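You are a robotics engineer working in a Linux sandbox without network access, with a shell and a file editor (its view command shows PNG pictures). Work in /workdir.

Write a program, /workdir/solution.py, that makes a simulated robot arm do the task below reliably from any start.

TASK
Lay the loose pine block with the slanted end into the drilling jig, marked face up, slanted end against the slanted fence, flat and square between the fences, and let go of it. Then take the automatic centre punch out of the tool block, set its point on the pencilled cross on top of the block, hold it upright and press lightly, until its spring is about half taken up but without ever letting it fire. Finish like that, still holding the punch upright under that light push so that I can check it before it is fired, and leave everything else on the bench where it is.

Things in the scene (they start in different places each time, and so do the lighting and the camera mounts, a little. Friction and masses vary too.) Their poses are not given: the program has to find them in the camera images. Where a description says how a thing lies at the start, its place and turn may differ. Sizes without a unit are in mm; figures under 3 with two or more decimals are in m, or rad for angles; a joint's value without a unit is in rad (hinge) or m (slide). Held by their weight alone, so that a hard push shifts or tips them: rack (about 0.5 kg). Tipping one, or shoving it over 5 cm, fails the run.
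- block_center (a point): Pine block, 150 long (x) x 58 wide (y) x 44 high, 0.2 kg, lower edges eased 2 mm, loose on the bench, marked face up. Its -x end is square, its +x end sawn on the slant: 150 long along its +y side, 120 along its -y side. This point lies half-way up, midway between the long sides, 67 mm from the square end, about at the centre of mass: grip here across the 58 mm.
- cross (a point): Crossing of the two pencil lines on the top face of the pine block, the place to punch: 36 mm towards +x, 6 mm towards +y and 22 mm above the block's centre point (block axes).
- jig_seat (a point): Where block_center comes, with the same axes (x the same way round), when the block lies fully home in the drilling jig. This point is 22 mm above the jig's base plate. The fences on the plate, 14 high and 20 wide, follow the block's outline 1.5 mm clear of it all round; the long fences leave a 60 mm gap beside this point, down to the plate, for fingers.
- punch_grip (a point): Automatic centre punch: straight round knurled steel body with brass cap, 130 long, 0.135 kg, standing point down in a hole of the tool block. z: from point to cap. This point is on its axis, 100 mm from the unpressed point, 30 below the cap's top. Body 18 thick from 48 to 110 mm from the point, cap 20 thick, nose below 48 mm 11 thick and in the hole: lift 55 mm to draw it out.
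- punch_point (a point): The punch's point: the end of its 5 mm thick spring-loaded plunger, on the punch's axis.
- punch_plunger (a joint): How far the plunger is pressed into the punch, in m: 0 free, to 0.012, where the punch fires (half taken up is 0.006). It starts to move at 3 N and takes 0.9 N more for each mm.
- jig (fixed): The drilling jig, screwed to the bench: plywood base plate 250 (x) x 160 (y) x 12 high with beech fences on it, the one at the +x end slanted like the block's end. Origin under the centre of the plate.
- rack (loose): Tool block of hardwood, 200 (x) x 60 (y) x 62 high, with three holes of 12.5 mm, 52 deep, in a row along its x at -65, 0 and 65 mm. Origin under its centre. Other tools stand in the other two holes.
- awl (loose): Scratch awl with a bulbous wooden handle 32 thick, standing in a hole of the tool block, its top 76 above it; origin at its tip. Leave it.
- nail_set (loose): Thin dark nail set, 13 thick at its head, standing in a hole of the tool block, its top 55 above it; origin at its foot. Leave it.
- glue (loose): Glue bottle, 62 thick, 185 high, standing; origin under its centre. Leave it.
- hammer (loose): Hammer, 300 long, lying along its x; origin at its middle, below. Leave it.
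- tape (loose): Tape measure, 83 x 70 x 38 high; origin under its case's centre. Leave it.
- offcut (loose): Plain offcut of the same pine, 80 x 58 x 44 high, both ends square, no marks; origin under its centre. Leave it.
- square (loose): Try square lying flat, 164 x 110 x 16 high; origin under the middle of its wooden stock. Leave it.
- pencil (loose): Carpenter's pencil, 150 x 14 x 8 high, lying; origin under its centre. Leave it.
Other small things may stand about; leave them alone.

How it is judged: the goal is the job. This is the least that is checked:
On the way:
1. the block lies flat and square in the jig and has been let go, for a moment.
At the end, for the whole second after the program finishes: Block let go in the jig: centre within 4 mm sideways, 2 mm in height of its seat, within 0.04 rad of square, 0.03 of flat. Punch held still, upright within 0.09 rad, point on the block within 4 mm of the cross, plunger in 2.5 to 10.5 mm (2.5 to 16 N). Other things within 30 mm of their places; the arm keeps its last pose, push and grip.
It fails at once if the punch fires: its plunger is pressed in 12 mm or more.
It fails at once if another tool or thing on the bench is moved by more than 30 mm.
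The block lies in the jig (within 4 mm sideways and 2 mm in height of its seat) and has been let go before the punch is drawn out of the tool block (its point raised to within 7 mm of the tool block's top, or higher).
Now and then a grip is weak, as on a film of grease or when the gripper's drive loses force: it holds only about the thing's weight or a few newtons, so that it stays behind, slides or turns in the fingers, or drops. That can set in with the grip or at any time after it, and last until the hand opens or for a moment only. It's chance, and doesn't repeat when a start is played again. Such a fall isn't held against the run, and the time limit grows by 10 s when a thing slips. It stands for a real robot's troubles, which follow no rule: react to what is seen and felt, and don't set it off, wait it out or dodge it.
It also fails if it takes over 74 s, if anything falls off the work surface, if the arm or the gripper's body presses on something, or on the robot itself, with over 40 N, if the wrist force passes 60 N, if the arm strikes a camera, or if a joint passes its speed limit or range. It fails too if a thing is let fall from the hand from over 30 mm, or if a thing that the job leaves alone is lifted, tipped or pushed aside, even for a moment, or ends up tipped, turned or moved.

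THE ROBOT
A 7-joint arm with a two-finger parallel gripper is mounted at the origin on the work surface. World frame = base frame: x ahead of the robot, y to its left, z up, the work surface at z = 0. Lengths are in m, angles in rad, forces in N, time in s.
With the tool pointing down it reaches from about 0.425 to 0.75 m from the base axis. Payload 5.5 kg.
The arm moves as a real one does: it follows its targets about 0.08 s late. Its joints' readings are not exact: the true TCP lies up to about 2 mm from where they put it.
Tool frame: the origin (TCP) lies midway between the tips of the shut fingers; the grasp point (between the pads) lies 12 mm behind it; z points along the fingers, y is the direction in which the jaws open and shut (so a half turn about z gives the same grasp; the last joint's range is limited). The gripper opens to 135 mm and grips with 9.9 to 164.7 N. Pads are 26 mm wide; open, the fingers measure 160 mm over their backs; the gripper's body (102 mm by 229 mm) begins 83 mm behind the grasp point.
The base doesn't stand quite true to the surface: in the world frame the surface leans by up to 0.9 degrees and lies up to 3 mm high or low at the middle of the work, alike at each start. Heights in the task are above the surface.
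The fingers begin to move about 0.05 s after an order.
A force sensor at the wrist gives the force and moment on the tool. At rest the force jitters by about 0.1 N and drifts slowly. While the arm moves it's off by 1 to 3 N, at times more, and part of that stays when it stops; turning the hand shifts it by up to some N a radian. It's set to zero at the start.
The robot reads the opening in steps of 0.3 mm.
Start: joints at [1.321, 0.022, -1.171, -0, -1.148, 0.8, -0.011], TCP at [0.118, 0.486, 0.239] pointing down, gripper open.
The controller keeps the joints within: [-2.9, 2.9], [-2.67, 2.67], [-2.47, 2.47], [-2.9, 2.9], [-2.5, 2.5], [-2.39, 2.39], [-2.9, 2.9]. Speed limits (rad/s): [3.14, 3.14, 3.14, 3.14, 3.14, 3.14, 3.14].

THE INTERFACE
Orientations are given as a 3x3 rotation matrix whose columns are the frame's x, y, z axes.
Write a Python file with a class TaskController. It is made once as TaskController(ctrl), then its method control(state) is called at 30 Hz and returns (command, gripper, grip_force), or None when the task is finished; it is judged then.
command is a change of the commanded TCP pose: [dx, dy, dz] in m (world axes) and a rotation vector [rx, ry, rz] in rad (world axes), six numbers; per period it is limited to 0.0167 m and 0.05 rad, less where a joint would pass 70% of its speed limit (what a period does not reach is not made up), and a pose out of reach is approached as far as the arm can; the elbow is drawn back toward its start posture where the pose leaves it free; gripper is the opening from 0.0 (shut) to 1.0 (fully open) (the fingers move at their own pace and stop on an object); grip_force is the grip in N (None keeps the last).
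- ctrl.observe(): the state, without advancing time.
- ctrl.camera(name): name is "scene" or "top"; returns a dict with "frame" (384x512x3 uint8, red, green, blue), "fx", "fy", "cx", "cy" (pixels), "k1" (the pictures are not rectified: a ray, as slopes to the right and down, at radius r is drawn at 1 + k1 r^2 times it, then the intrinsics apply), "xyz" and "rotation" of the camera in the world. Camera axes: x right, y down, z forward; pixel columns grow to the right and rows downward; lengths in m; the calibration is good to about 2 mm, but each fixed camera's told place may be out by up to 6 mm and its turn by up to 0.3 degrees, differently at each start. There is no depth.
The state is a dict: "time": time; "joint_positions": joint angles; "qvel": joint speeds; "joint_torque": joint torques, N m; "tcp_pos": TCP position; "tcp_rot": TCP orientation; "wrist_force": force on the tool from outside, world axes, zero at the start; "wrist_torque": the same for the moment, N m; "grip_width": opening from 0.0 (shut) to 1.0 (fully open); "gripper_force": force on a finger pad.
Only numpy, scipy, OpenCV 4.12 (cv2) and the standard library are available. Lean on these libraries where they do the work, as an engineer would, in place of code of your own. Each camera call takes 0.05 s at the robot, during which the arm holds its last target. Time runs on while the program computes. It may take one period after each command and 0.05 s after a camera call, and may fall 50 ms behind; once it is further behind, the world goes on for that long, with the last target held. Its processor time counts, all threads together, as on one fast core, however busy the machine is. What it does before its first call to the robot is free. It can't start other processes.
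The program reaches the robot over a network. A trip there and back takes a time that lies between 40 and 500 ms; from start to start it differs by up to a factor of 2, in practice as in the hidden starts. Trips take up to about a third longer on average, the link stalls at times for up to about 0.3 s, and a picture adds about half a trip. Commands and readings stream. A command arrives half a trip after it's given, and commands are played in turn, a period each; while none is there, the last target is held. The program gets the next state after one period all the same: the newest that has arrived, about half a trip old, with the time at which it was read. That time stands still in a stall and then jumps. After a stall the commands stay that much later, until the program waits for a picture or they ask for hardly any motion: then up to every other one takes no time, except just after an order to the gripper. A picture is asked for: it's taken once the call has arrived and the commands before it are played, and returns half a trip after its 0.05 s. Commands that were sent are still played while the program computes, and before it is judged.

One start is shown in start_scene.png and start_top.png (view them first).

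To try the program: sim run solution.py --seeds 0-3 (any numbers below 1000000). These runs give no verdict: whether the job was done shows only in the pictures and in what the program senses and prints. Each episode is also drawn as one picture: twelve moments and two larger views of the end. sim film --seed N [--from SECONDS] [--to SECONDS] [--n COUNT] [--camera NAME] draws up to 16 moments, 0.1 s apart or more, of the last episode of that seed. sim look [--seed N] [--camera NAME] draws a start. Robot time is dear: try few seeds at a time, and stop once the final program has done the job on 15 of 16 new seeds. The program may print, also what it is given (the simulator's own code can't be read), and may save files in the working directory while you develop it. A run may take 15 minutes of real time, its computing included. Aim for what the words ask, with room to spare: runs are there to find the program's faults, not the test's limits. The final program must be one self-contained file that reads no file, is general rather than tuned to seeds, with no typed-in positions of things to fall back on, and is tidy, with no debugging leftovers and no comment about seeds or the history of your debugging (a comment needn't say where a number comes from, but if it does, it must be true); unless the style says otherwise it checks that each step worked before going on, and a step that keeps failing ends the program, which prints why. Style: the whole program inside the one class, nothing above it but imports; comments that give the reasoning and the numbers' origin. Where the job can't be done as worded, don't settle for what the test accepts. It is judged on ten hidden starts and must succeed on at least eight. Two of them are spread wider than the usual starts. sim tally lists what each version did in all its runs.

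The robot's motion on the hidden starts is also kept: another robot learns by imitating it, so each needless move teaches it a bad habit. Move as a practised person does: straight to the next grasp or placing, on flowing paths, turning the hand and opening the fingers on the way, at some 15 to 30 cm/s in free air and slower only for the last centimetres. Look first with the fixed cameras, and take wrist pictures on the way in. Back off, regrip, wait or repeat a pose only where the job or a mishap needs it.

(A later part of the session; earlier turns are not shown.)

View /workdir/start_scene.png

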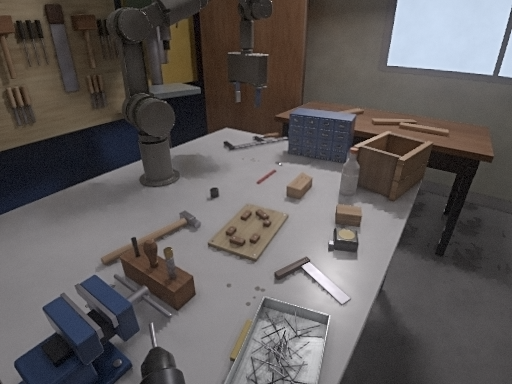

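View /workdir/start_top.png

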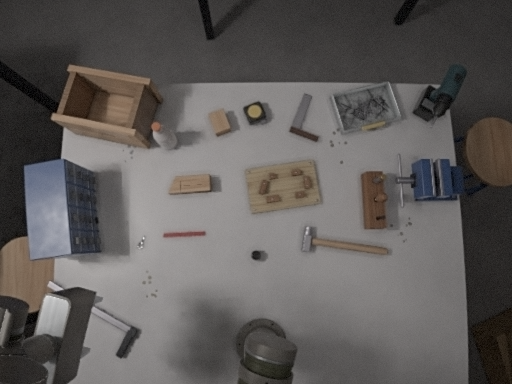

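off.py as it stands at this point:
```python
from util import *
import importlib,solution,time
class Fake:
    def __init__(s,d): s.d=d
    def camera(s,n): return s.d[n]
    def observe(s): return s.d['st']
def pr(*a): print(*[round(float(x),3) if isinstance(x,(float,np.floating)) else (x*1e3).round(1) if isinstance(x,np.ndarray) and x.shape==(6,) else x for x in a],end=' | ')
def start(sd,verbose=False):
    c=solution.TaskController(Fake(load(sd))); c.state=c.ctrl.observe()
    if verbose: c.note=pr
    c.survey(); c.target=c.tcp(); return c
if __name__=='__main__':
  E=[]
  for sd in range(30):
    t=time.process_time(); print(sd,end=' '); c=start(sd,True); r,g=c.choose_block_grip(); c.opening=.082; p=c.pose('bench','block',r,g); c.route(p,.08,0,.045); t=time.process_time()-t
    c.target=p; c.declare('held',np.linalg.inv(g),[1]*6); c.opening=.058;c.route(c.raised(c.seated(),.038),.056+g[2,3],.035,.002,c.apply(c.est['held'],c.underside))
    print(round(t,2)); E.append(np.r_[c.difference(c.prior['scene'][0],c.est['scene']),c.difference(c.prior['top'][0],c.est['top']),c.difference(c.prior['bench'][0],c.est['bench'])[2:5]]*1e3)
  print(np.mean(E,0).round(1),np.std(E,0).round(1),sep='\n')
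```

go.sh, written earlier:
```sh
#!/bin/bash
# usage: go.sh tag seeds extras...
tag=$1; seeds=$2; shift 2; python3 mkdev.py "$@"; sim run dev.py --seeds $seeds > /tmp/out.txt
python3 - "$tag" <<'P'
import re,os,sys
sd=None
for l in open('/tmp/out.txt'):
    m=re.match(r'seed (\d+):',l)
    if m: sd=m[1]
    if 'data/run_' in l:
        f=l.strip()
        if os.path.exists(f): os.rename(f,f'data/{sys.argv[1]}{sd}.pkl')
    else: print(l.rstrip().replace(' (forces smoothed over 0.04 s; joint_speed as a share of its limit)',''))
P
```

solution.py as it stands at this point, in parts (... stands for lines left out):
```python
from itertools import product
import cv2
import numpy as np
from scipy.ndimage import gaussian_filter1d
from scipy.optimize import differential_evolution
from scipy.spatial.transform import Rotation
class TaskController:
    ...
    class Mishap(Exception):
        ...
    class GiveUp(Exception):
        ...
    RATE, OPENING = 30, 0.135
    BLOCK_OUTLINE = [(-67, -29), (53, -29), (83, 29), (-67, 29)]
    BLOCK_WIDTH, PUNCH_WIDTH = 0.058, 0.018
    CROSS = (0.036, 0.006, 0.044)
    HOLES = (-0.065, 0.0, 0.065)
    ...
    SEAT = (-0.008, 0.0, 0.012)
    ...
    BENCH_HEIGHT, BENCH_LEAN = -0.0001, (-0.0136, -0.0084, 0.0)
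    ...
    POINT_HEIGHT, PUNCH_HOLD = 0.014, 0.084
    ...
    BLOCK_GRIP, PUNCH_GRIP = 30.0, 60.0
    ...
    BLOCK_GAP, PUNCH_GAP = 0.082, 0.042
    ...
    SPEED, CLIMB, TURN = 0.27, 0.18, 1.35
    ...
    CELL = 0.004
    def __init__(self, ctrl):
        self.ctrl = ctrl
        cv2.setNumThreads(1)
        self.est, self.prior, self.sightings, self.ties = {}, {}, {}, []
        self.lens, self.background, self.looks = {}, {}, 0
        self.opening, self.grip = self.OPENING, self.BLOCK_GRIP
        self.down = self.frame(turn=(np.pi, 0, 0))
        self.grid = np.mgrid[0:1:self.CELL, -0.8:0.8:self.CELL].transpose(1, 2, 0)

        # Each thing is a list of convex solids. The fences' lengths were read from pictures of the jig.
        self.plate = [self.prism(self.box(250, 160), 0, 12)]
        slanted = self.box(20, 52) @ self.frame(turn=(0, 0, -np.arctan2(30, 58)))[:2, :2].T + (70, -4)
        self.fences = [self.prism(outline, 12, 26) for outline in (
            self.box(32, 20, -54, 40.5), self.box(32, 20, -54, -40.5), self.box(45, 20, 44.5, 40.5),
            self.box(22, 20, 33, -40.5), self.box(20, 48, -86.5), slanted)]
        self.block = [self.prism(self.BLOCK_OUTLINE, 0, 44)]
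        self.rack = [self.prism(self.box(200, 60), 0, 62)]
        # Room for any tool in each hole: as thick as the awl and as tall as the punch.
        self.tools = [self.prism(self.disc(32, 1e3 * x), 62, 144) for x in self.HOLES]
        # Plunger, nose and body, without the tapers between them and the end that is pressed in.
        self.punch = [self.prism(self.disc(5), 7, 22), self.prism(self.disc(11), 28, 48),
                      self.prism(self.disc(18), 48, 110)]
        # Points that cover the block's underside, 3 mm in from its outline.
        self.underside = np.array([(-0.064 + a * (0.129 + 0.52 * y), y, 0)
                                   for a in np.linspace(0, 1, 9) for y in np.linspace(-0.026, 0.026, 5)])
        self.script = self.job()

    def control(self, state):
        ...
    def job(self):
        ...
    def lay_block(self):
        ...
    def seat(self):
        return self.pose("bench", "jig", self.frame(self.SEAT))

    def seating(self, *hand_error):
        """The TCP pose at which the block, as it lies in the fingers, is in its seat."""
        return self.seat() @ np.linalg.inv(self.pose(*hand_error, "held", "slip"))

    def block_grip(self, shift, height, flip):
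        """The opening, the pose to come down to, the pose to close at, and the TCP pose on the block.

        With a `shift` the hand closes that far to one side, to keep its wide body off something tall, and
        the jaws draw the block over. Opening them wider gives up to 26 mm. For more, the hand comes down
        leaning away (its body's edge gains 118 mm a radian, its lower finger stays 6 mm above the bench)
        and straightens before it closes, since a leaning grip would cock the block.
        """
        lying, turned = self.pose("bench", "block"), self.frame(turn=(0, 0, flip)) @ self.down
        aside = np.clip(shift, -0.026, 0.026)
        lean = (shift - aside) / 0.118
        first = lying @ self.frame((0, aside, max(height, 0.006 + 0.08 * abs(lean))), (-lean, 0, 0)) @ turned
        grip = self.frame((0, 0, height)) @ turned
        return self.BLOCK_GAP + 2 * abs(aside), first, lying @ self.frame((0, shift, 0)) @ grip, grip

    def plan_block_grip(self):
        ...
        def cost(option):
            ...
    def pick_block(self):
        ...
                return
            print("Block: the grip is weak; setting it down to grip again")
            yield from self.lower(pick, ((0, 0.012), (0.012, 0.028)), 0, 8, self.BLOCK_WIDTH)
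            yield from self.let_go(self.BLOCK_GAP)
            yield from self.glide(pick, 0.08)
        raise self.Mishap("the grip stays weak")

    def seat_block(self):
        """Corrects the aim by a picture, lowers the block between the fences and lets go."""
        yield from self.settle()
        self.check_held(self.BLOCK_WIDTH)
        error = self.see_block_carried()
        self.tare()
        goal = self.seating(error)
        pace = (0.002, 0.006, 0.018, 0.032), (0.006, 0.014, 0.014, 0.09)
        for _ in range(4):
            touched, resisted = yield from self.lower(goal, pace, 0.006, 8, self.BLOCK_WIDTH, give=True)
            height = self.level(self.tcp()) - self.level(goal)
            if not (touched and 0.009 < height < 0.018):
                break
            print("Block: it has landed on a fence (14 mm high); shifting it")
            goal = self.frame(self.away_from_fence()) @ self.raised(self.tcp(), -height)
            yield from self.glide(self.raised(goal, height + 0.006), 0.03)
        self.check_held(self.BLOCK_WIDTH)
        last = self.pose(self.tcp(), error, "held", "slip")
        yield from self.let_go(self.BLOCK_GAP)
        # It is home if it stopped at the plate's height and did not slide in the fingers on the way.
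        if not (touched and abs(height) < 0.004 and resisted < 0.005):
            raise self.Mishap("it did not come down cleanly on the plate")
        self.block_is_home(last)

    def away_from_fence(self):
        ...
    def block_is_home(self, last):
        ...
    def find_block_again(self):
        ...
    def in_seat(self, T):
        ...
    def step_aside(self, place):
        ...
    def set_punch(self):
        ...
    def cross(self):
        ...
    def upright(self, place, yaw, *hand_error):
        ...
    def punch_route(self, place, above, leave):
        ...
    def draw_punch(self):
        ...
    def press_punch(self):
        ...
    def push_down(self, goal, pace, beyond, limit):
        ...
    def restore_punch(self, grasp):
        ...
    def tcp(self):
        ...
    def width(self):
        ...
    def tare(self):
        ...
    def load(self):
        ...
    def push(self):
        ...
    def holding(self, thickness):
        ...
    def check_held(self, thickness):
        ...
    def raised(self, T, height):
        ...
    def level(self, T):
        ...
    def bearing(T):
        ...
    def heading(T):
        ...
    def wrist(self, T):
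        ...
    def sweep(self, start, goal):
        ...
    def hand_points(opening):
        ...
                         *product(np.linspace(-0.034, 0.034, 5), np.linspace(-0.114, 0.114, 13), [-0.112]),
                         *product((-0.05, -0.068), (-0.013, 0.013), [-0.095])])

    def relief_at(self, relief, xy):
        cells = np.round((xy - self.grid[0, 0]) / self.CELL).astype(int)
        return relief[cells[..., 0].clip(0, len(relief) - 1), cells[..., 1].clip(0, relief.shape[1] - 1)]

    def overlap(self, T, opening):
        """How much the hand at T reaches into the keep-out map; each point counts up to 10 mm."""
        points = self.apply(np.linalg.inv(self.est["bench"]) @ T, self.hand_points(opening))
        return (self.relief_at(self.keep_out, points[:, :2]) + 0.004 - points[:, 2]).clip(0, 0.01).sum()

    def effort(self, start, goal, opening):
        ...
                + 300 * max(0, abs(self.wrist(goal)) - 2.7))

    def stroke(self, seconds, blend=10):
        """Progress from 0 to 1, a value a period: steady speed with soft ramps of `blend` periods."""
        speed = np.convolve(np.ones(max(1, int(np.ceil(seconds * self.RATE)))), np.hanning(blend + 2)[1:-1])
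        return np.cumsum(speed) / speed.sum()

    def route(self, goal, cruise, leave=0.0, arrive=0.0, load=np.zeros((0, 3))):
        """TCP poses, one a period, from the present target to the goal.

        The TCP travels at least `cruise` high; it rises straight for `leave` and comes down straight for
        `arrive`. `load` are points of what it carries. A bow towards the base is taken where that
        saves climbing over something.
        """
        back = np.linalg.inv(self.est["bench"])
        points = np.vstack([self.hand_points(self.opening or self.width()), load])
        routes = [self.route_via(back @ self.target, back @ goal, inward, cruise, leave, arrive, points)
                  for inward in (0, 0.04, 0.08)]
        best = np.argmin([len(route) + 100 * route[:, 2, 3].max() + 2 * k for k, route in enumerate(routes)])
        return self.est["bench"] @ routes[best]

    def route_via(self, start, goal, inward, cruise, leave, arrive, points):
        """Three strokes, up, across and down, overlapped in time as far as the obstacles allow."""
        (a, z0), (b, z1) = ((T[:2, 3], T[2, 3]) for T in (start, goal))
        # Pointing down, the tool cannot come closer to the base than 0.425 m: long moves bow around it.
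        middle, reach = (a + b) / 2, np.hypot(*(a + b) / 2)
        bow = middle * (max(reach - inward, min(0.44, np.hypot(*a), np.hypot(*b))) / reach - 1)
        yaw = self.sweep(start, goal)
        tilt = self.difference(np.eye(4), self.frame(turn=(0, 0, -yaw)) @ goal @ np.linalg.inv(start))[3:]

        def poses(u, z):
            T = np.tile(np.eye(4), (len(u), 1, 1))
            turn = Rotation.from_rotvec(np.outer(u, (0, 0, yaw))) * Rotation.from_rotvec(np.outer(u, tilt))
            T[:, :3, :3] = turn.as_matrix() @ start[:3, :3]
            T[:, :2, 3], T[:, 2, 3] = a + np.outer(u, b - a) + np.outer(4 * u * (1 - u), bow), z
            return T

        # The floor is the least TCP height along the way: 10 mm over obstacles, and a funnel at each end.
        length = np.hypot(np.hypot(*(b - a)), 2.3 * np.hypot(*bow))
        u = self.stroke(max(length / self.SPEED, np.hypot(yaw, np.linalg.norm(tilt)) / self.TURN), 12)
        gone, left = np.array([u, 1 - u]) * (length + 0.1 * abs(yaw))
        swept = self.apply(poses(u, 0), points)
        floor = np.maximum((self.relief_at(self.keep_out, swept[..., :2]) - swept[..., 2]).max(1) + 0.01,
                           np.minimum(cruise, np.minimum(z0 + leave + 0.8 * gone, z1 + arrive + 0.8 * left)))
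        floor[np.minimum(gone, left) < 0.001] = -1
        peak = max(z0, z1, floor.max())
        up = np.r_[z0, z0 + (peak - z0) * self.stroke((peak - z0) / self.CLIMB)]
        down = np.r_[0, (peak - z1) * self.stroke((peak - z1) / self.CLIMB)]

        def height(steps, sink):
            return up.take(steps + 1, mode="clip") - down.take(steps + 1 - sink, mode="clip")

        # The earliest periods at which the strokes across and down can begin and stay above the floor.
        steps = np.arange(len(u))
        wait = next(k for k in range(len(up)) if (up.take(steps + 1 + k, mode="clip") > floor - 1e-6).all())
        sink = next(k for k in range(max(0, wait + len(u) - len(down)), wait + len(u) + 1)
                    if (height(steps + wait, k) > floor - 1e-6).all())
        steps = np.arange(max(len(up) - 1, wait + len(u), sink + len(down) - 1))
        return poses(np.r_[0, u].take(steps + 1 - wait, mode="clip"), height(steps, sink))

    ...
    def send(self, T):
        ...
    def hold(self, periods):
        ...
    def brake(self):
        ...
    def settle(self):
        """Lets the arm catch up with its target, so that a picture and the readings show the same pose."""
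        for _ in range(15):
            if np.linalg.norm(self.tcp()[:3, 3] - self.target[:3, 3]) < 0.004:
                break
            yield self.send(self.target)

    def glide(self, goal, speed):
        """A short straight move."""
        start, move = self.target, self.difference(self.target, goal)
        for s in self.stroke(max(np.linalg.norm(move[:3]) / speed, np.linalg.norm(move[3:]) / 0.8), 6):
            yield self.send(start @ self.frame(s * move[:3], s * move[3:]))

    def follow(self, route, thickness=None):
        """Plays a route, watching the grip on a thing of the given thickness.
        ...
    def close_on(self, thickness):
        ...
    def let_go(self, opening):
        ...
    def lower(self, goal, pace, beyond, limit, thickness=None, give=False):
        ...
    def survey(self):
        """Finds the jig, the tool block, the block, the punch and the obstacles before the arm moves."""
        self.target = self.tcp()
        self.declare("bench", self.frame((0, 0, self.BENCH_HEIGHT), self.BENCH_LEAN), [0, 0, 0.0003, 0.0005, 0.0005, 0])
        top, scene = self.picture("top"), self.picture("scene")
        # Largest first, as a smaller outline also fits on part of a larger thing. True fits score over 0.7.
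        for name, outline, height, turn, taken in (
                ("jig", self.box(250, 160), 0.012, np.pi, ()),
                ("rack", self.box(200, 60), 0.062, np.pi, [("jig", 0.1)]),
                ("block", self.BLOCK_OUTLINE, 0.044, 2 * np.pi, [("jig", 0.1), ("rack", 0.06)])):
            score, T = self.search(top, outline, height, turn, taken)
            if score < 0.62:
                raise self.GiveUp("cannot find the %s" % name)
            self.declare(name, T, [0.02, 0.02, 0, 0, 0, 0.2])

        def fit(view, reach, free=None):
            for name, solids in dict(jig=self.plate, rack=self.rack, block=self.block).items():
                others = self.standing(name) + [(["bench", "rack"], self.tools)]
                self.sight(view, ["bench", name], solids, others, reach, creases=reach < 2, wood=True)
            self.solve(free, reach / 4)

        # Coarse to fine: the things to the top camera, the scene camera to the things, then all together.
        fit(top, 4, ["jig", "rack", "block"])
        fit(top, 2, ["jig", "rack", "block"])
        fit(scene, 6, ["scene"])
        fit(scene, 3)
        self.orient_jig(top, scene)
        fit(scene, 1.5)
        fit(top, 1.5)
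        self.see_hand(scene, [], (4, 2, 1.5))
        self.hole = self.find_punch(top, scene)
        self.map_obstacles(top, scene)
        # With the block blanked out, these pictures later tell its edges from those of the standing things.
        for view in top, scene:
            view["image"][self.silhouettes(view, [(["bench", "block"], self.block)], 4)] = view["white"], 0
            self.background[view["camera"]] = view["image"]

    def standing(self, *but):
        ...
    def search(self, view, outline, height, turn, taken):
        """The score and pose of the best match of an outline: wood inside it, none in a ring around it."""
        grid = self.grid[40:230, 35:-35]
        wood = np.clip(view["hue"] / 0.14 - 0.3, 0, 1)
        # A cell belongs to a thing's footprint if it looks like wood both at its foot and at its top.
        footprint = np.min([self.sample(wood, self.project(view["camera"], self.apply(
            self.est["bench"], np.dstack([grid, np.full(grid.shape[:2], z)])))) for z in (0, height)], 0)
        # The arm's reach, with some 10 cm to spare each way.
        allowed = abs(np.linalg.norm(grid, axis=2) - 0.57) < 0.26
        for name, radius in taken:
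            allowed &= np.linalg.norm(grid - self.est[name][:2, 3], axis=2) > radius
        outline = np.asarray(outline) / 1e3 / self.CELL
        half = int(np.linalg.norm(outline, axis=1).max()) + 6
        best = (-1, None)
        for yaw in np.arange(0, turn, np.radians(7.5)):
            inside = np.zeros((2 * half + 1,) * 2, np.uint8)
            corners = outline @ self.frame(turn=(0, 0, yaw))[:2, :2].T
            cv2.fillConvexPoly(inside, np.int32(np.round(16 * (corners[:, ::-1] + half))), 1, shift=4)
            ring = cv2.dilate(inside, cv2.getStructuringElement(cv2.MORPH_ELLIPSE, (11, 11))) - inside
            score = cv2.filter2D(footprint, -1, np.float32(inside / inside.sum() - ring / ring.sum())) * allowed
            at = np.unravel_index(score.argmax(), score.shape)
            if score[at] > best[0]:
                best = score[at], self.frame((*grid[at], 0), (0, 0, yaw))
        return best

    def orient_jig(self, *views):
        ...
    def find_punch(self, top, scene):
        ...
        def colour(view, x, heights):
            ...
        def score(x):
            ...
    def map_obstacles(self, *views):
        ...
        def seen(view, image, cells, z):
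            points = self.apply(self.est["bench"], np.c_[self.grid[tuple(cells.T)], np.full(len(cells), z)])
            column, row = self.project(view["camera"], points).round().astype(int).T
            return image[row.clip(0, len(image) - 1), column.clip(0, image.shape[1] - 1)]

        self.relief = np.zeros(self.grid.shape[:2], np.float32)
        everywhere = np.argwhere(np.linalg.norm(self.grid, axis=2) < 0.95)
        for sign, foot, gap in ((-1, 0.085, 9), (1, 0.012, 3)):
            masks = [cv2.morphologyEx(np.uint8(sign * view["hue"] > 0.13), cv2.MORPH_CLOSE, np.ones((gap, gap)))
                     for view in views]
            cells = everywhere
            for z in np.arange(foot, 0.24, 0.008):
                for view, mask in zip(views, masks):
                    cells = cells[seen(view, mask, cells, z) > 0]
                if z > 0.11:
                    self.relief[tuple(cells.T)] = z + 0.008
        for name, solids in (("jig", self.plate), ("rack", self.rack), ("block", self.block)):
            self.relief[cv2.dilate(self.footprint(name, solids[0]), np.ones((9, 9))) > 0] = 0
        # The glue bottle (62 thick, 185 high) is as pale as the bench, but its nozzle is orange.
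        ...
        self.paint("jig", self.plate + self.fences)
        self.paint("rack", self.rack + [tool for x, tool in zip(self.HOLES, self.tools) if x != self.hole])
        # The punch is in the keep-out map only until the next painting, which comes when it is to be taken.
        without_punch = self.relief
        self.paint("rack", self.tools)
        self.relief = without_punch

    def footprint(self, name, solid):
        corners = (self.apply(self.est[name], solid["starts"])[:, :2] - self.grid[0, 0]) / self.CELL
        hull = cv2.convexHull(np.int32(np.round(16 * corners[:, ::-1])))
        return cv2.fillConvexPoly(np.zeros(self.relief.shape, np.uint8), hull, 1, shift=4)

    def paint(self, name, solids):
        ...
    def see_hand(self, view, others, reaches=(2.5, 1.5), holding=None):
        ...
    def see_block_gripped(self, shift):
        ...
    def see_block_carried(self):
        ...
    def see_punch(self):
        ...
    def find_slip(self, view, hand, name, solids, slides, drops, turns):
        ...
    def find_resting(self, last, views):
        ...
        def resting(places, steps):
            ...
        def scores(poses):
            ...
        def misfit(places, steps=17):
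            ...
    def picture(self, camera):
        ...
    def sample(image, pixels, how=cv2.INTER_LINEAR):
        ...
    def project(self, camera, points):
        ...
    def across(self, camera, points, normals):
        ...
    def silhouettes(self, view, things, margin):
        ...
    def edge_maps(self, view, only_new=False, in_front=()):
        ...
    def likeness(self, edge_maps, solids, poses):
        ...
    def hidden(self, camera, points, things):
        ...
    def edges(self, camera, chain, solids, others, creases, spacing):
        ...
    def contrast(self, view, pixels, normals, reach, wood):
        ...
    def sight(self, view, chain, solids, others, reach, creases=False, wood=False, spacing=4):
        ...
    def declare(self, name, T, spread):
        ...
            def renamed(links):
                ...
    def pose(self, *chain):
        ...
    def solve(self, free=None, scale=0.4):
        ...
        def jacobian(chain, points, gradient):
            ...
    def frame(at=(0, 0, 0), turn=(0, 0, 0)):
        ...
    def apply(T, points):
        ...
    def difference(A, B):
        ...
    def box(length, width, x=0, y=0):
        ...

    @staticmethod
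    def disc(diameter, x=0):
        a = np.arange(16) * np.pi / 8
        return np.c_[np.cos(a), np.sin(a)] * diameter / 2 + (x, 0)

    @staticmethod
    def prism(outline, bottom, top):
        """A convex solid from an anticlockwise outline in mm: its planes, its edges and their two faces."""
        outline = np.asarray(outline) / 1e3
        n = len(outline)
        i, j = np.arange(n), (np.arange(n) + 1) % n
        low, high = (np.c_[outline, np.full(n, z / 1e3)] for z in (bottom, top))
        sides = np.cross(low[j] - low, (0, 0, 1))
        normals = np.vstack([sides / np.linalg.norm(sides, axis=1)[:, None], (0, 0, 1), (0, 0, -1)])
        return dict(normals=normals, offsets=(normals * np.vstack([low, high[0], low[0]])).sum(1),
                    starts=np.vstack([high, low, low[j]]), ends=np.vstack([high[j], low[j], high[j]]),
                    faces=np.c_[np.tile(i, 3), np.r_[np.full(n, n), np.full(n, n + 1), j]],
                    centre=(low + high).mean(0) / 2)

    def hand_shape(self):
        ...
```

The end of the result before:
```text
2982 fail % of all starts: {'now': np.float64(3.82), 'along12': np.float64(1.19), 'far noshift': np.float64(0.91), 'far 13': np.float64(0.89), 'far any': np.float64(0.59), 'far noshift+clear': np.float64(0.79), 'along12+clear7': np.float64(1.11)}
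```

```bash
cd /workdir && cat > t26.py <<'E'
from off import *
for sd in range(0,30,2):
    c=start(sd); n,L,st,ce=cv2.connectedComponentsWithStats(np.uint8(c.relief>0.11))
    print(sd,[(int(st[k,4]),(c.grid[L==k].mean(0)*1e3).round().astype(int).tolist(),int(c.relief[L==k].max()*1e3),int(abs(c.grid[L==k][:,1]).min()*1e3)) for k in range(1,n) if ce[k,0]<90])
c=start(0); cv2.imwrite('/tmp/a.png',cv2.resize(np.uint8(c.relief[::-1,::-1]*1000),None,fx=3,fy=3,interpolation=cv2.INTER_NEAREST))
E
python3 t26.py; cat mkdev.py; cat go.sh; cat cap.py
```

View /tmp/a.png

```text
0 [(994, [549, -607], 237, 528)]
2 [(1000, [557, -606], 229, 524)]
4 [(545, [551, -639], 213, 600), (5, [480, -548], 133, 548), (2, [506, -528], 125, 528), (1, [516, -552], 125, 552), (201, [574, -548], 197, 528)]
6 [(555, [556, -640], 221, 596), (202, [564, -548], 229, 532)]
8 [(539, [553, -638], 213, 592), (239, [560, -549], 221, 532)]
10 [(970, [549, -604], 237, 524)]
12 [(19, [493, -606], 149, 596), (272, [551, -550], 181, 524), (206, [562, -679], 181, 640)]
14 [(568, [553, -635], 213, 588), (297, [555, -547], 229, 524)]
16 [(909, [552, -609], 221, 528)]
18 [(514, [555, -641], 213, 600), (54, [513, -546], 189, 536), (79, [597, -551], 181, 532)]
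20 [(507, [549, -640], 221, 600), (190, [560, -552], 221, 532)]
22 [(982, [546, -599], 229, 524)]
24 [(974, [554, -599], 229, 520)]
26 [(544, [551, -636], 221, 592), (274, [557, -545], 229, 524)]
28 [(707, [545, -663], 221, 592), (221, [551, -543], 213, 524)]
import sys
s=open('solution.py').read().replace('class TaskController:','class Base:')
s+='''

import pickle,time,atexit
np.set_printoptions(precision=2,suppress=True,linewidth=200)
class Spy:
    def __init__(s,c,o): s.c=c;s.o=o
    def observe(s): return s.c.observe()
    def camera(s,n):
        d=s.c.camera(n); s.o.pics.append((n,d,s.c.observe(),len(s.o.log))); return d
class TaskController(Base):
    def __init__(s,c):
        s.extra={};s.pics=[];s.log=[];s.fn='data/run_%d.pkl'%time.time_ns();print(s.fn); Base.__init__(s,Spy(c,s))
    def note(s,*a):
        print('%.2f'%s.state['time'],*[x*1e3 if isinstance(x,np.ndarray) and x.shape==(6,) and abs(x).max()<2.9 else round(float(x),4) if isinstance(x,(float,np.floating)) else x for x in a])
    def lower(s,goal,*a,**k):
        t=s.state['time']; r=yield from Base.lower(s,goal,*a,**k); s.note('lower',r[0],r[1],s.difference(goal,s.tcp()),s.load()[:3],'%.1fs'%(s.state['time']-t)); return r
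    def close_on(s,t):
        try: yield from Base.close_on(s,t)
        finally: s.note('closed',s.width(),s.state['gripper_force'])
    def find_resting(s,last,views):
        t=time.process_time(); T,sc=Base.find_resting(s,last,views); s.note('resting',len(views),sc,s.difference(last,T),'level',s.level(T),'cpu',time.process_time()-t); return T,sc
    def plan_block_grip(s):
        r=Base.plan_block_grip(s); o,f,p,g=s.block_grip(*r); s.note('grip',*r,'overlap',s.overlap(f,o),s.overlap(p,o),'at',s.pose('bench','block')[:2,3]); return r
    def see_block_carried(s):
        r=Base.see_block_carried(s); s.note('carried',s.difference(s.prior['held'][0],s.est['held']),s.difference(np.eye(4),s.est['slip'])); return r
    def see_punch(s):
        r=Base.see_punch(s); s.note('punch',s.difference(s.cross(),s.pose(s.tcp(),r,'punch'))[:3]*1e3,'tip x',s.est['punch'][0,3],'push',s.push()); return r
    def control(s,st):
        try: r=Base.control(s,st)
        except Exception:
            import traceback; print(traceback.format_exc()[-900:]); r=None
        s.log.append((st,s.target.copy() if hasattr(s,'target') else None,s.opening,s.grip))
        if r is None: pickle.dump((s.log,s.pics,dict(s.est,**s.extra)),open(s.fn,'wb'))
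        return r
'''
for f in sys.argv[1:]: s+=open(f).read()
open('dev.py','w').write(s)
#!/bin/bash
# usage: go.sh tag seeds extras...
tag=$1; seeds=$2; shift 2; python3 mkdev.py "$@"; sim run dev.py --seeds $seeds > /tmp/out.txt
python3 - "$tag" <<'P'
import re,os,sys
sd=None
for l in open('/tmp/out.txt'):
    m=re.match(r'seed (\d+):',l)
    if m: sd=m[1]
    if 'data/run_' in l:
        f=l.strip()
        if os.path.exists(f): os.rename(f,f'data/{sys.argv[1]}{sd}.pkl')
    else: print(l.rstrip().replace(' (forces smoothed over 0.04 s; joint_speed as a share of its limit)',''))
P
import numpy as np, pickle, time, os
class TaskController:
    def __init__(s, ctrl):
        s.c=ctrl
    def control(s, st):
        d={'st':st}
        for n in ['top','scene']:
            d[n]=s.c.camera(n); d[n+'2']=s.c.camera(n)
            print(s.c.observe()['time'])
        fn='data/cap_%d.pkl'%time.time_ns()
        pickle.dump(d,open(fn,'wb')); print(fn)
        np.set_printoptions(precision=4,suppress=True)
        print(st)
        for n in ['top','scene']: print({k:v for k,v in d[n].items() if k!='frame'})
        return None
```

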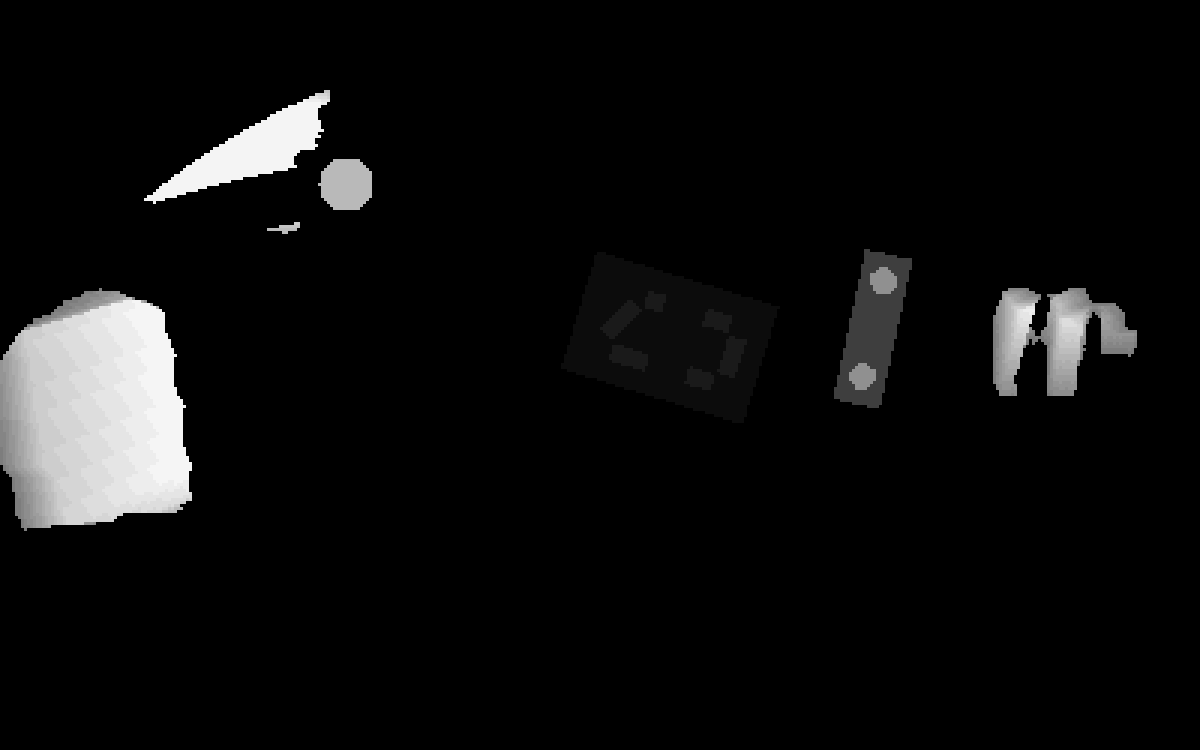

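```bash
cd /workdir && python3 - <<'E'
s=open('solution.py').read()
def rep(a,b):
    global s
    assert s.count(a)==1,(s.count(a),a); s=s.replace(a,b)

rep('''        # Points that cover the block's underside''','''        # The vise's handle, as measured in pictures: bar and spindle. They cross 80 mm up; +y is away from the jaws.
        self.handle = [self.prism(self.disc(10), -95, 95, (0, np.pi / 2, 0)),
                       self.prism(self.disc(22), -43, 15, (-np.pi / 2, 0, 0))]
        # Points that cover the block's underside''')

a=s.index('    def block_grip('); b=s.index('    def seat_block(')
s=s[:a]+'''    def block_grip(self, along, shift, height, flip):
        """The opening, the pose to come down to, the pose to close at, and the TCP pose on the block.

        With a `shift` the hand closes that far to one side, to keep its wide body off something tall, and
        the jaws draw the block over. Opening them wider gives up to 26 mm. For more, the hand comes down
        leaning away (its body's edge gains 118 mm a radian, its lower finger stays 6 mm above the bench)
        and straightens before it closes, since a leaning grip would cock the block.
        """
        lying, turned = self.pose("bench", "block"), self.frame(turn=(0, 0, flip)) @ self.down
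        aside = np.clip(shift, -0.026, 0.026)
        lean = (shift - aside) / 0.118
        first = lying @ self.frame((along, aside, max(height, 0.006 + 0.08 * abs(lean))), (-lean, 0, 0)) @ turned
        grip = self.frame((along, 0, height)) @ turned
        return self.BLOCK_GAP + 2 * abs(aside), first, lying @ self.frame((0, shift, 0)) @ grip, grip

    def plan_block_grip(self):
        """Chooses the arguments of block_grip.

        The lowest grip is best: it puts the pads above the centre of mass with 28 mm of wood to slide
        on. Of the two half turns, the one with less turning on the way there and to the jig is taken.
        By the vise's handle the grip may move 12 mm along the block: the 26 mm pads then still span
        the centre of mass, and fit the 60 mm gap in the fences.
        """
        def room(option):
            opening, first, pick, _ = self.block_grip(*option)
            jaws = np.mgrid[-0.013:0.013:3j, -1:1:25j, 0:1].reshape(3, -1).T * (1, opening / 2 + 0.013, 1)
            return self.from_handle(self.apply(np.linalg.inv(self.est["bench"]) @ np.array([first, pick]), jaws)).min()

        def cost(option):
            along, shift, height, _ = option
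            opening, _, pick, grip = self.block_grip(*option)
            return (self.effort(self.target, pick, opening) + self.effort(pick, self.seat() @ grip, self.BLOCK_GAP)
                    + 100 * (height - 0.016) + 40 * abs(shift) + 60 * abs(along) + 800 * max(0, 0.006 - room(option)))

        on_bench = self.level(self.pose("bench", "block")) < 0.002
        shifts = np.arange(-4, 5) * 0.013 if on_bench else [0]
        alongs = (0, -0.012, 0.012) if room((0, 0, 0.016, 0)) < 0.03 else [0]
        options = [option for option in product(alongs, shifts, (0.016, 0.022, 0.028), (0, np.pi)) if room(option) > 0]
        if not options:
            raise self.GiveUp("the block lies under the vise's handle, where the fingers cannot get down beside it")
        return min(options, key=cost)

    def pick_block(self):
        """Grips the block and carries it to just above the jig."""
        along, shift, height, flip = self.plan_block_grip()
        self.opening, first, pick, grip = self.block_grip(along, shift, height, flip)
        yield from self.follow(self.route(first, cruise=0.08, arrive=0.045))
        if not np.allclose(first, pick):
            yield from self.glide(pick, 0.06)
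        for _ in range(3):
            # "held" is the block in the fingers as gripped, "slip" what it moves there afterwards.
            # The jaws centre it and square it; along them and in pitch it may lie as it likes.
            self.declare("held", np.linalg.inv(grip), [0.01, 0.0002, 0.005, 0.003, 0.02, 0.003])
            self.declare("slip", np.eye(4), [0] * 6)
            yield from self.close_on(self.BLOCK_WIDTH)
            self.see_block_gripped(shift)
            if (yield from self.follow(self.block_route(height), self.BLOCK_WIDTH)):
                return
            print("Block: the grip is weak; setting it down to grip again")
            yield from self.lower(pick, ((0, 0.012), (0.012, 0.028)), 0, 8, self.BLOCK_WIDTH)
            yield from self.let_go(self.BLOCK_GAP)
            yield from self.glide(pick, 0.08)
        raise self.Mishap("the grip stays weak")

    def block_route(self, height):
        """The route to the jig for the block, gripped `height` above its underside.

        The underside travels 56 mm up, over the 44 mm offcut and all lower things, and stops 24 mm above
        the fences, which leaves room for a block that has slipped. An end that lies under the vise's
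        handle is first drawn out, rising only 14 mm: the spindle is 25 mm above the block.
        """
        load, bench = self.apply(self.est["held"], self.underside), self.est["bench"]
        points, out = self.apply(np.linalg.inv(bench) @ self.target, load), np.zeros(3)
        while self.from_handle(points + out).min() < 0.014:
            out += 0.004 * self.est["handle"][:3, 1]
        lead = self.line(self.raised(self.frame(bench[:3, :3] @ out) @ self.target, 0.014), 0.15) if out.any() else []
        return [*lead, *self.route(self.raised(self.seating(), 0.038), cruise=0.056 + height, leave=0.035,
                                   arrive=0.002, load=load, start=lead[-1] if lead else None)]

'''+s[b:]

rep('''    def overlap(self, T, opening):''','''    def from_handle(self, points):
        """How far points in the bench's frame lie from the vise's handle, as seen from above."""
        if "handle" not in self.est:
            return np.full(points.shape[:-1], np.inf)
        x, y, _ = np.moveaxis(self.apply(np.linalg.inv(self.est["handle"]), points), -1, 0)
        return np.minimum(np.maximum(abs(x) - 0.095, abs(y) - 0.005), np.maximum(abs(x) - 0.011, y - 0.015))

    def overlap(self, T, opening):''')
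rep('''leave=0.0, arrive=0.0, load=np.zeros((0, 3))):
        """TCP poses, one a period, from the present target to the goal.''','''leave=0.0, arrive=0.0, load=np.zeros((0, 3)), start=None):
        """TCP poses, one a period, from the start (by default the present target) to the goal.''')
rep('''        back = np.linalg.inv(self.est["bench"])
        points = np.vstack([self.hand_points(self.opening or self.width()), load])
        routes = [self.route_via(back @ self.target, back @ goal, inward, cruise, leave, arrive, points)
                  for inward in (0, 0.04, 0.08)]
''','''        ends = np.linalg.inv(self.est["bench"]) @ np.array([self.target if start is None else start, goal])
        points = np.vstack([self.hand_points(self.opening or self.width()), load])
        routes = [self.route_via(*ends, inward, cruise, leave, arrive, points) for inward in (0, 0.04, 0.08)]
''')
rep('''        floor = np.maximum((self.relief_at(self.keep_out, swept[..., :2]) - swept[..., 2]).max(1) + 0.01,
''','''        ground = np.maximum(self.relief_at(self.keep_out, swept[..., :2]), 0.091 * (self.from_handle(swept) < 0.012))
        floor = np.maximum((ground - swept[..., 2]).max(1) + 0.01,
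''')
rep('''        # The floor is the least TCP height along the way: 10 mm over obstacles, and a funnel at each end.
''','''        # The floor is the least TCP height along the way: 10 mm over obstacles (the vise's handle reaches
        # up to 91 mm), and a funnel at each end.
''')
rep('''    def glide(self, goal, speed):
        """A short straight move."""
        start, move = self.target, self.difference(self.target, goal)
        for s in self.stroke(max(np.linalg.norm(move[:3]) / speed, np.linalg.norm(move[3:]) / 0.8), 6):
            yield self.send(start @ self.frame(s * move[:3], s * move[3:]))
''','''    def glide(self, goal, speed):
        yield from self.follow(self.line(goal, speed))
''')
rep('''    def route(self, goal, cruise,''','''    def line(self, goal, speed):
        """TCP poses, one a period, for a short straight move from the present target."""
        move = self.difference(self.target, goal)
        progress = self.stroke(max(np.linalg.norm(move[:3]) / speed, np.linalg.norm(move[3:]) / 0.8), 6)
        return [self.target @ self.frame(s * move[:3], s * move[3:]) for s in progress]

    def route(self, goal, cruise,''')
rep('''True fits score over 0.7.''','''True fits score over 0.65.''')
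rep('''if score < 0.62:''','''if score < 0.5:''')
rep('''        wood = np.clip(view["hue"] / 0.14 - 0.3, 0, 1)
''','''        # Wood counts in full from a hue of 0.15, which it keeps even where a lamp's sheen pales it.
        wood = np.clip(view["hue"] / 0.11 - 0.35, 0, 1)
''')
rep('''                    self.relief[tuple(cells.T)] = z + 0.008
''','''                    self.relief[tuple(cells.T)] = z + 0.008
            if sign < 0:
                self.find_handle(self.relief > 0, views)
''')
rep('''    def footprint(self, name, solid):''','''    def find_handle(self, blue, views):
        """The vise's steel handle juts out over the bench. Too grey for the map, it is found by its edges.

        It is looked for 80 to 160 mm from the middle of each blue thing, on the side that faces the work.
        """
        count, labels = cv2.connectedComponents(cv2.dilate(np.uint8(blue), np.ones((9, 9))))
        middles = [self.grid[labels == k].mean(0) for k in range(1, count) if (labels == k).sum() > 400]
        poses = np.array([self.frame((x + aside, y - np.copysign(ahead, y), 0.08), (0, 0, np.pi * (y > 0)))
                          for (x, y), aside, ahead in product(middles, np.arange(-0.024, 0.025, 0.004),
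                                                              np.arange(0.08, 0.16, 0.003))])
        if not middles:
            return
        scores = np.mean([self.likeness(self.edge_maps(view), self.handle, self.est["bench"] @ poses)
                          for view in views], 0)
        self.declare("handle", poses[scores.argmax()], [0.004, 0.004, 0.003, 0, 0, 0.02])
        self.dbg = scores, poses
        for reach in (2, 1.2):
            for view in views:
                self.sight(view, ["bench", "handle"], self.handle, [], reach)
            self.solve(["handle"], reach / 4)
        self.sightings = {key: m for key, m in self.sightings.items() if "handle" not in key}

    def footprint(self, name, solid):''')
rep('''    def prism(outline, bottom, top):
        """A convex solid from an anticlockwise outline in mm: its planes, its edges and their two faces."""''','''    def prism(outline, bottom, top, turn=(0, 0, 0)):
        """A convex solid from an anticlockwise outline in mm: its planes, its edges and their two faces."""''')
rep('''        low, high = (np.c_[outline, np.full(n, z / 1e3)] for z in (bottom, top))
        sides = np.cross(low[j] - low, (0, 0, 1))
        normals = np.vstack([sides / np.linalg.norm(sides, axis=1)[:, None], (0, 0, 1), (0, 0, -1)])
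''','''        axes = cv2.Rodrigues(np.array(turn, float))[0].T
        low, high = (np.c_[outline, np.full(n, z / 1e3)] @ axes for z in (bottom, top))
        sides = np.cross(low[j] - low, axes[2])
        normals = np.vstack([sides / np.linalg.norm(sides, axis=1)[:, None], axes[2], -axes[2]])
''')
open('solution.py','w').write(s)
E
cat > t27.py <<'E'
from off import *
import v7
for sd in range(30):
    t=time.process_time(); c=start(sd); t=time.process_time()-t; s,p=c.dbg; H=c.est['handle']
    t2=time.process_time(); g=c.plan_block_grip(); t2=time.process_time()-t2
    o=v7.TaskController(Fake(load(sd))); o.state=o.ctrl.observe(); t0=time.process_time(); o.survey(); t0=time.process_time()-t0
    far=np.linalg.norm(p[:,:3,3]-H[:3,3],axis=1)>.02
    print(sd,(c.difference(np.eye(4),H)*1e3).round(1)[[0,1,2,5]],'score %.2f other %.2f left %.2f'%(s.max(),s[far].max(),s[p[:,1,3]>0].max()),'cpu %.2f (was %.2f) plan %.2f'%(t,t0,t2),np.round(g,3),np.round(o.plan_block_grip(),3),max(abs(c.difference(c.est[n],o.est[n])).max()*1e3 for n in('jig','rack','block')).round(1))
E
OMP_NUM_THREADS=1 python3 t27.py
```

```text
0 [ 545.  -486.8   78.2   -5.6] score 0.58 other 0.45 left 0.35 cpu 0.52 (was 0.46) plan 0.02 [0.    0.    0.016 0.   ] [0.    0.016 0.   ] 0.0
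1 [ 548.4 -482.1   77.5   -3.4] score 0.58 other 0.47 left 0.36 cpu 0.54 (was 0.49) plan 0.02 [0.    0.    0.016 3.142] [0.    0.016 3.142] 0.0
2 [ 551.8 -484.8   78.8   -2.2] score 0.56 other 0.48 left 0.33 cpu 0.52 (was 0.47) plan 0.02 [0.    0.    0.016 3.142] [0.    0.016 3.142] 0.0
3 [ 544.5 -480.8   78.4    0.6] score 0.57 other 0.45 left 0.34 cpu 0.52 (was 0.44) plan 0.02 [0.    0.    0.016 3.142] [0.    0.016 3.142] 0.0
4 [ 548.2 -484.6   79.     0. ] score 0.61 other 0.51 left 0.39 cpu 0.50 (was 0.47) plan 0.02 [ 0.    -0.013  0.022  3.142] [-0.013  0.022  3.142] 0.2
5 [ 548.1 -484.8   79.1    2.2] score 0.61 other 0.47 left 0.37 cpu 0.53 (was 0.47) plan 0.02 [0.    0.    0.016 3.142] [0.    0.016 3.142] 0.0
6 [ 551.2 -484.3   79.8   -1.8] score 0.56 other 0.49 left 0.36 cpu 0.52 (was 0.45) plan 0.02 [0.    0.    0.016 3.142] [0.    0.016 3.142] 0.0
7 [ 544.4 -482.4   78.8   -1.7] score 0.57 other 0.46 left 0.31 cpu 0.49 (was 0.46) plan 0.02 [0.    0.    0.016 0.   ] [0.    0.016 0.   ] 0.0
Traceback (most recent call last):
  File "/workdir/t27.py", line 5, in <module>
    t2=time.process_time(); g=c.plan_block_grip(); t2=time.process_time()-t2
                              ~~~~~~~~~~~~~~~~~^^
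  File "/workdir/solution.py", line 159, in plan_block_grip
    raise self.GiveUp("the block lies under the vise's handle, where the fingers cannot get down beside it")
solution.TaskController.GiveUp: the block lies under the vise's handle, where the fingers cannot get down beside it
```

```bash
cd /workdir && cat > t28.py <<'E'
from off import *
import sys
def draw(c,opt,v):
    X,Y=np.meshgrid(np.arange(.70,.34,-.0006),np.arange(-.34,-.62,-.0006),indexing='ij'); P=np.dstack([X,Y,X*0+.044])
    im=np.clip(c.sample(v['rgb'],c.project('top',c.apply(c.est['bench'],P)),cv2.INTER_CUBIC)[...,::-1]*190/v['white'],0,255).astype(np.uint8).copy()
    px=lambda p:np.int32(np.c_[(-.34-p[:,1]),(.70-p[:,0])]/.0006)
    cv2.drawContours(im,cv2.findContours(np.uint8(c.from_handle(P)<0),cv2.RETR_LIST,cv2.CHAIN_APPROX_NONE)[0],-1,(0,0,255),1)
    cv2.polylines(im,[px(c.apply(c.est['block'],np.c_[np.array(c.BLOCK_OUTLINE)/1e3,np.zeros(4)]))],True,(0,255,0))
    op,first,pick,g=c.block_grip(*opt)
    for T,col in((first,(255,0,0)),(pick,(255,255,0))):
        for s in(-1,1): cv2.polylines(im,[px(c.apply(np.linalg.inv(c.est['bench'])@T,np.c_[c.box(26,13,0,s*(500*op+6.5))/1e3,np.zeros(4)]))],True,col)
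    return im
if __name__=='__main__':
    c=start(8); print(c.est['block'][:3,3],c.est['handle'][:3,3]); v=c.picture('top')
    cv2.imwrite('/tmp/a.png',np.hstack([draw(c,o,v) for o in((0,0,.016,0),(0,.039,.022,0),(0,-.039,.022,0))]))
E
python3 t28.py
```

View /tmp/a.png

```text
[ 0.5315 -0.4378  0.    ] [ 0.5523 -0.4842  0.0834]
```

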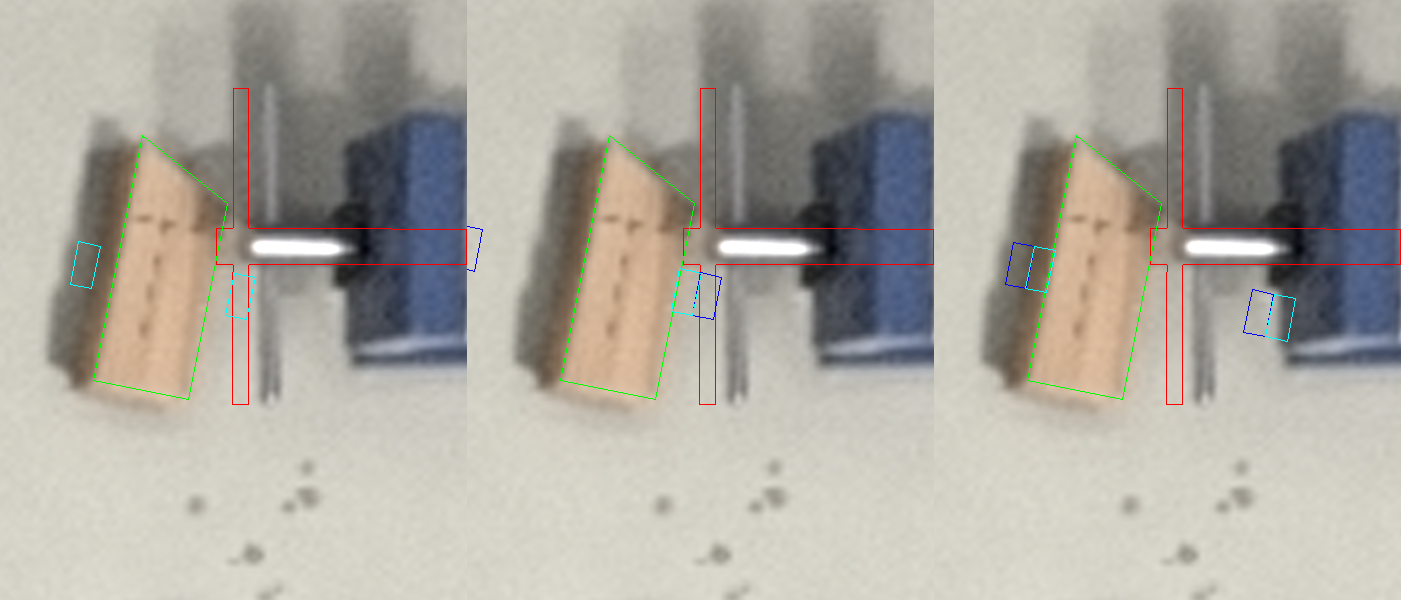

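```bash
cd /workdir && cat > t29.py <<'E'
from off import *
import pickle
log,pics,est=pickle.load(open('data/j8.pkl','rb')); c=start(8); B=np.linalg.inv(c.est['bench'])
for st,tg,op,g in log:
    T=np.eye(4); T[:3,:3]=st['tcp_rot']; T[:3,3]=st['tcp_pos']; T=B@T
    if T[2,3]<.13 and st['time']<9 and T[1,3]<-.35:
        w=st['grip_width']*.135; P=c.apply(T,[(x,s*y,0) for s in(-1,1) for x in(-.013,.013) for y in(w/2,w/2+.013)]); P=P[np.argsort(P[:,1])[:4]]
        print('%.2f'%st['time'],'tipz %.0f  y %.0f..%.0f x %.0f..%.0f w %.0f'%(1e3*P[:,2].min(),1e3*P[:,1].min(),1e3*P[:,1].max(),1e3*P[:,0].min(),1e3*P[:,0].max(),w*1e3),np.round(st['wrist_force'],1))
E
python3 t29.py | awk 'NR%2==0' | head -60; sim film --seed 341 --from 3.5 --to 6 --n 12 --camera scene
```

```text
5.01 tipz 138  y -438..-423 x 510..537 w 134 [-1.7  1.2 -1.1]
5.08 tipz 125  y -456..-440 x 508..536 w 134 [-2.3  1.4 -0.8]
5.15 tipz 114  y -470..-454 x 507..534 w 134 [ 0.2 -1.1 -0.4]
5.22 tipz 102  y -481..-463 x 505..533 w 134 [-0.3  0.8 -1.4]
5.28 tipz 95  y -487..-470 x 507..535 w 134 [-1.1  3.2 -0.3]
5.35 tipz 83  y -491..-474 x 510..538 w 134 [-1.   1.5 -0. ]
5.41 tipz 72  y -491..-474 x 510..538 w 134 [-0.1  1.1 -0.7]
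5.48 tipz 58  y -491..-474 x 509..537 w 134 [-1.   1.2 -1.2]
5.55 tipz 47  y -491..-473 x 509..537 w 134 [-0.9  1.9 -2. ]
5.62 tipz 41  y -491..-473 x 509..537 w 134 [-0.4  1.8 -1.7]
5.67 tipz 39  y -491..-474 x 509..537 w 134 [-0.9  2.2 -1.5]
5.74 tipz 39  y -492..-475 x 508..536 w 134 [0.  3.4 0.8]
5.81 tipz 36  y -494..-476 x 507..535 w 134 [-0.2  2.2 -0.4]
5.88 tipz 32  y -491..-473 x 508..536 w 134 [-0.8  2.5 -0.5]
5.93 tipz 29  y -488..-470 x 508..536 w 134 [0.1 2.2 0.3]
6.02 tipz 25  y -484..-466 x 509..537 w 134 [0.3 1.9 0.1]
6.07 tipz 22  y -481..-463 x 509..537 w 134 [-0.7  1.4  0.1]
6.15 tipz 18  y -477..-459 x 510..538 w 134 [0.  1.  0.3]
6.22 tipz 15  y -474..-456 x 511..539 w 134 [-1.5  1.7  0.4]
6.28 tipz 14  y -471..-453 x 511..539 w 134 [-0.9  1.7 -0.3]
6.35 tipz 14  y -468..-450 x 512..540 w 130 [-0.1  2.5 -0.3]
6.41 tipz 15  y -463..-445 x 513..541 w 120 [-0.3  1.6 -0.3]
6.48 tipz 16  y -456..-438 x 515..543 w 106 [-0.4  1.1  0.2]
6.54 tipz 16  y -450..-432 x 516..545 w 94 [-0.2  1.7 -0.8]
6.62 tipz 16  y -442..-424 x 518..546 w 79 [-0.4  2.  -0.1]
6.68 tipz 16  y -435..-417 x 520..548 w 65 [-0.6  1.5 -0.5]
6.75 tipz 16  y -432..-414 x 521..549 w 58 [ 0.   2.3 -1.7]
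7.14 tipz 17  y -431..-413 x 521..549 w 58 [-0.3  2.3 -1.9]
7.21 tipz 17  y -431..-413 x 521..549 w 58 [-0.4  2.2 -2.1]
7.27 tipz 17  y -431..-413 x 521..549 w 58 [-0.2  2.  -3. ]
7.35 tipz 18  y -431..-413 x 521..549 w 58 [-0.7  2.3 -3.5]
7.41 tipz 21  y -431..-414 x 521..549 w 58 [-1.2  1.4 -3.6]
7.48 tipz 28  y -430..-413 x 520..548 w 58 [-1.1  3.3 -2.9]
7.54 tipz 37  y -430..-412 x 519..547 w 58 [ 0.3  2.7 -1.6]
7.61 tipz 49  y -431..-413 x 520..548 w 58 [-0.2  3.6 -1.7]
7.68 tipz 61  y -431..-413 x 520..548 w 58 [ 0.1  1.  -0.3]
7.74 tipz 68  y -429..-412 x 520..548 w 58 [-1.3  2.  -3.2]
7.81 tipz 75  y -423..-406 x 521..548 w 58 [ 2.9 -0.3  2.2]
7.88 tipz 77  y -408..-393 x 519..546 w 58 [-0.1  1.2 -1.5]
7.94 tipz 77  y -393..-380 x 518..545 w 58 [-1.1 -0.7 -3.2]
picture: /workdir/pics/part_11_341.png
```

View /workdir/pics/part_11_341.png

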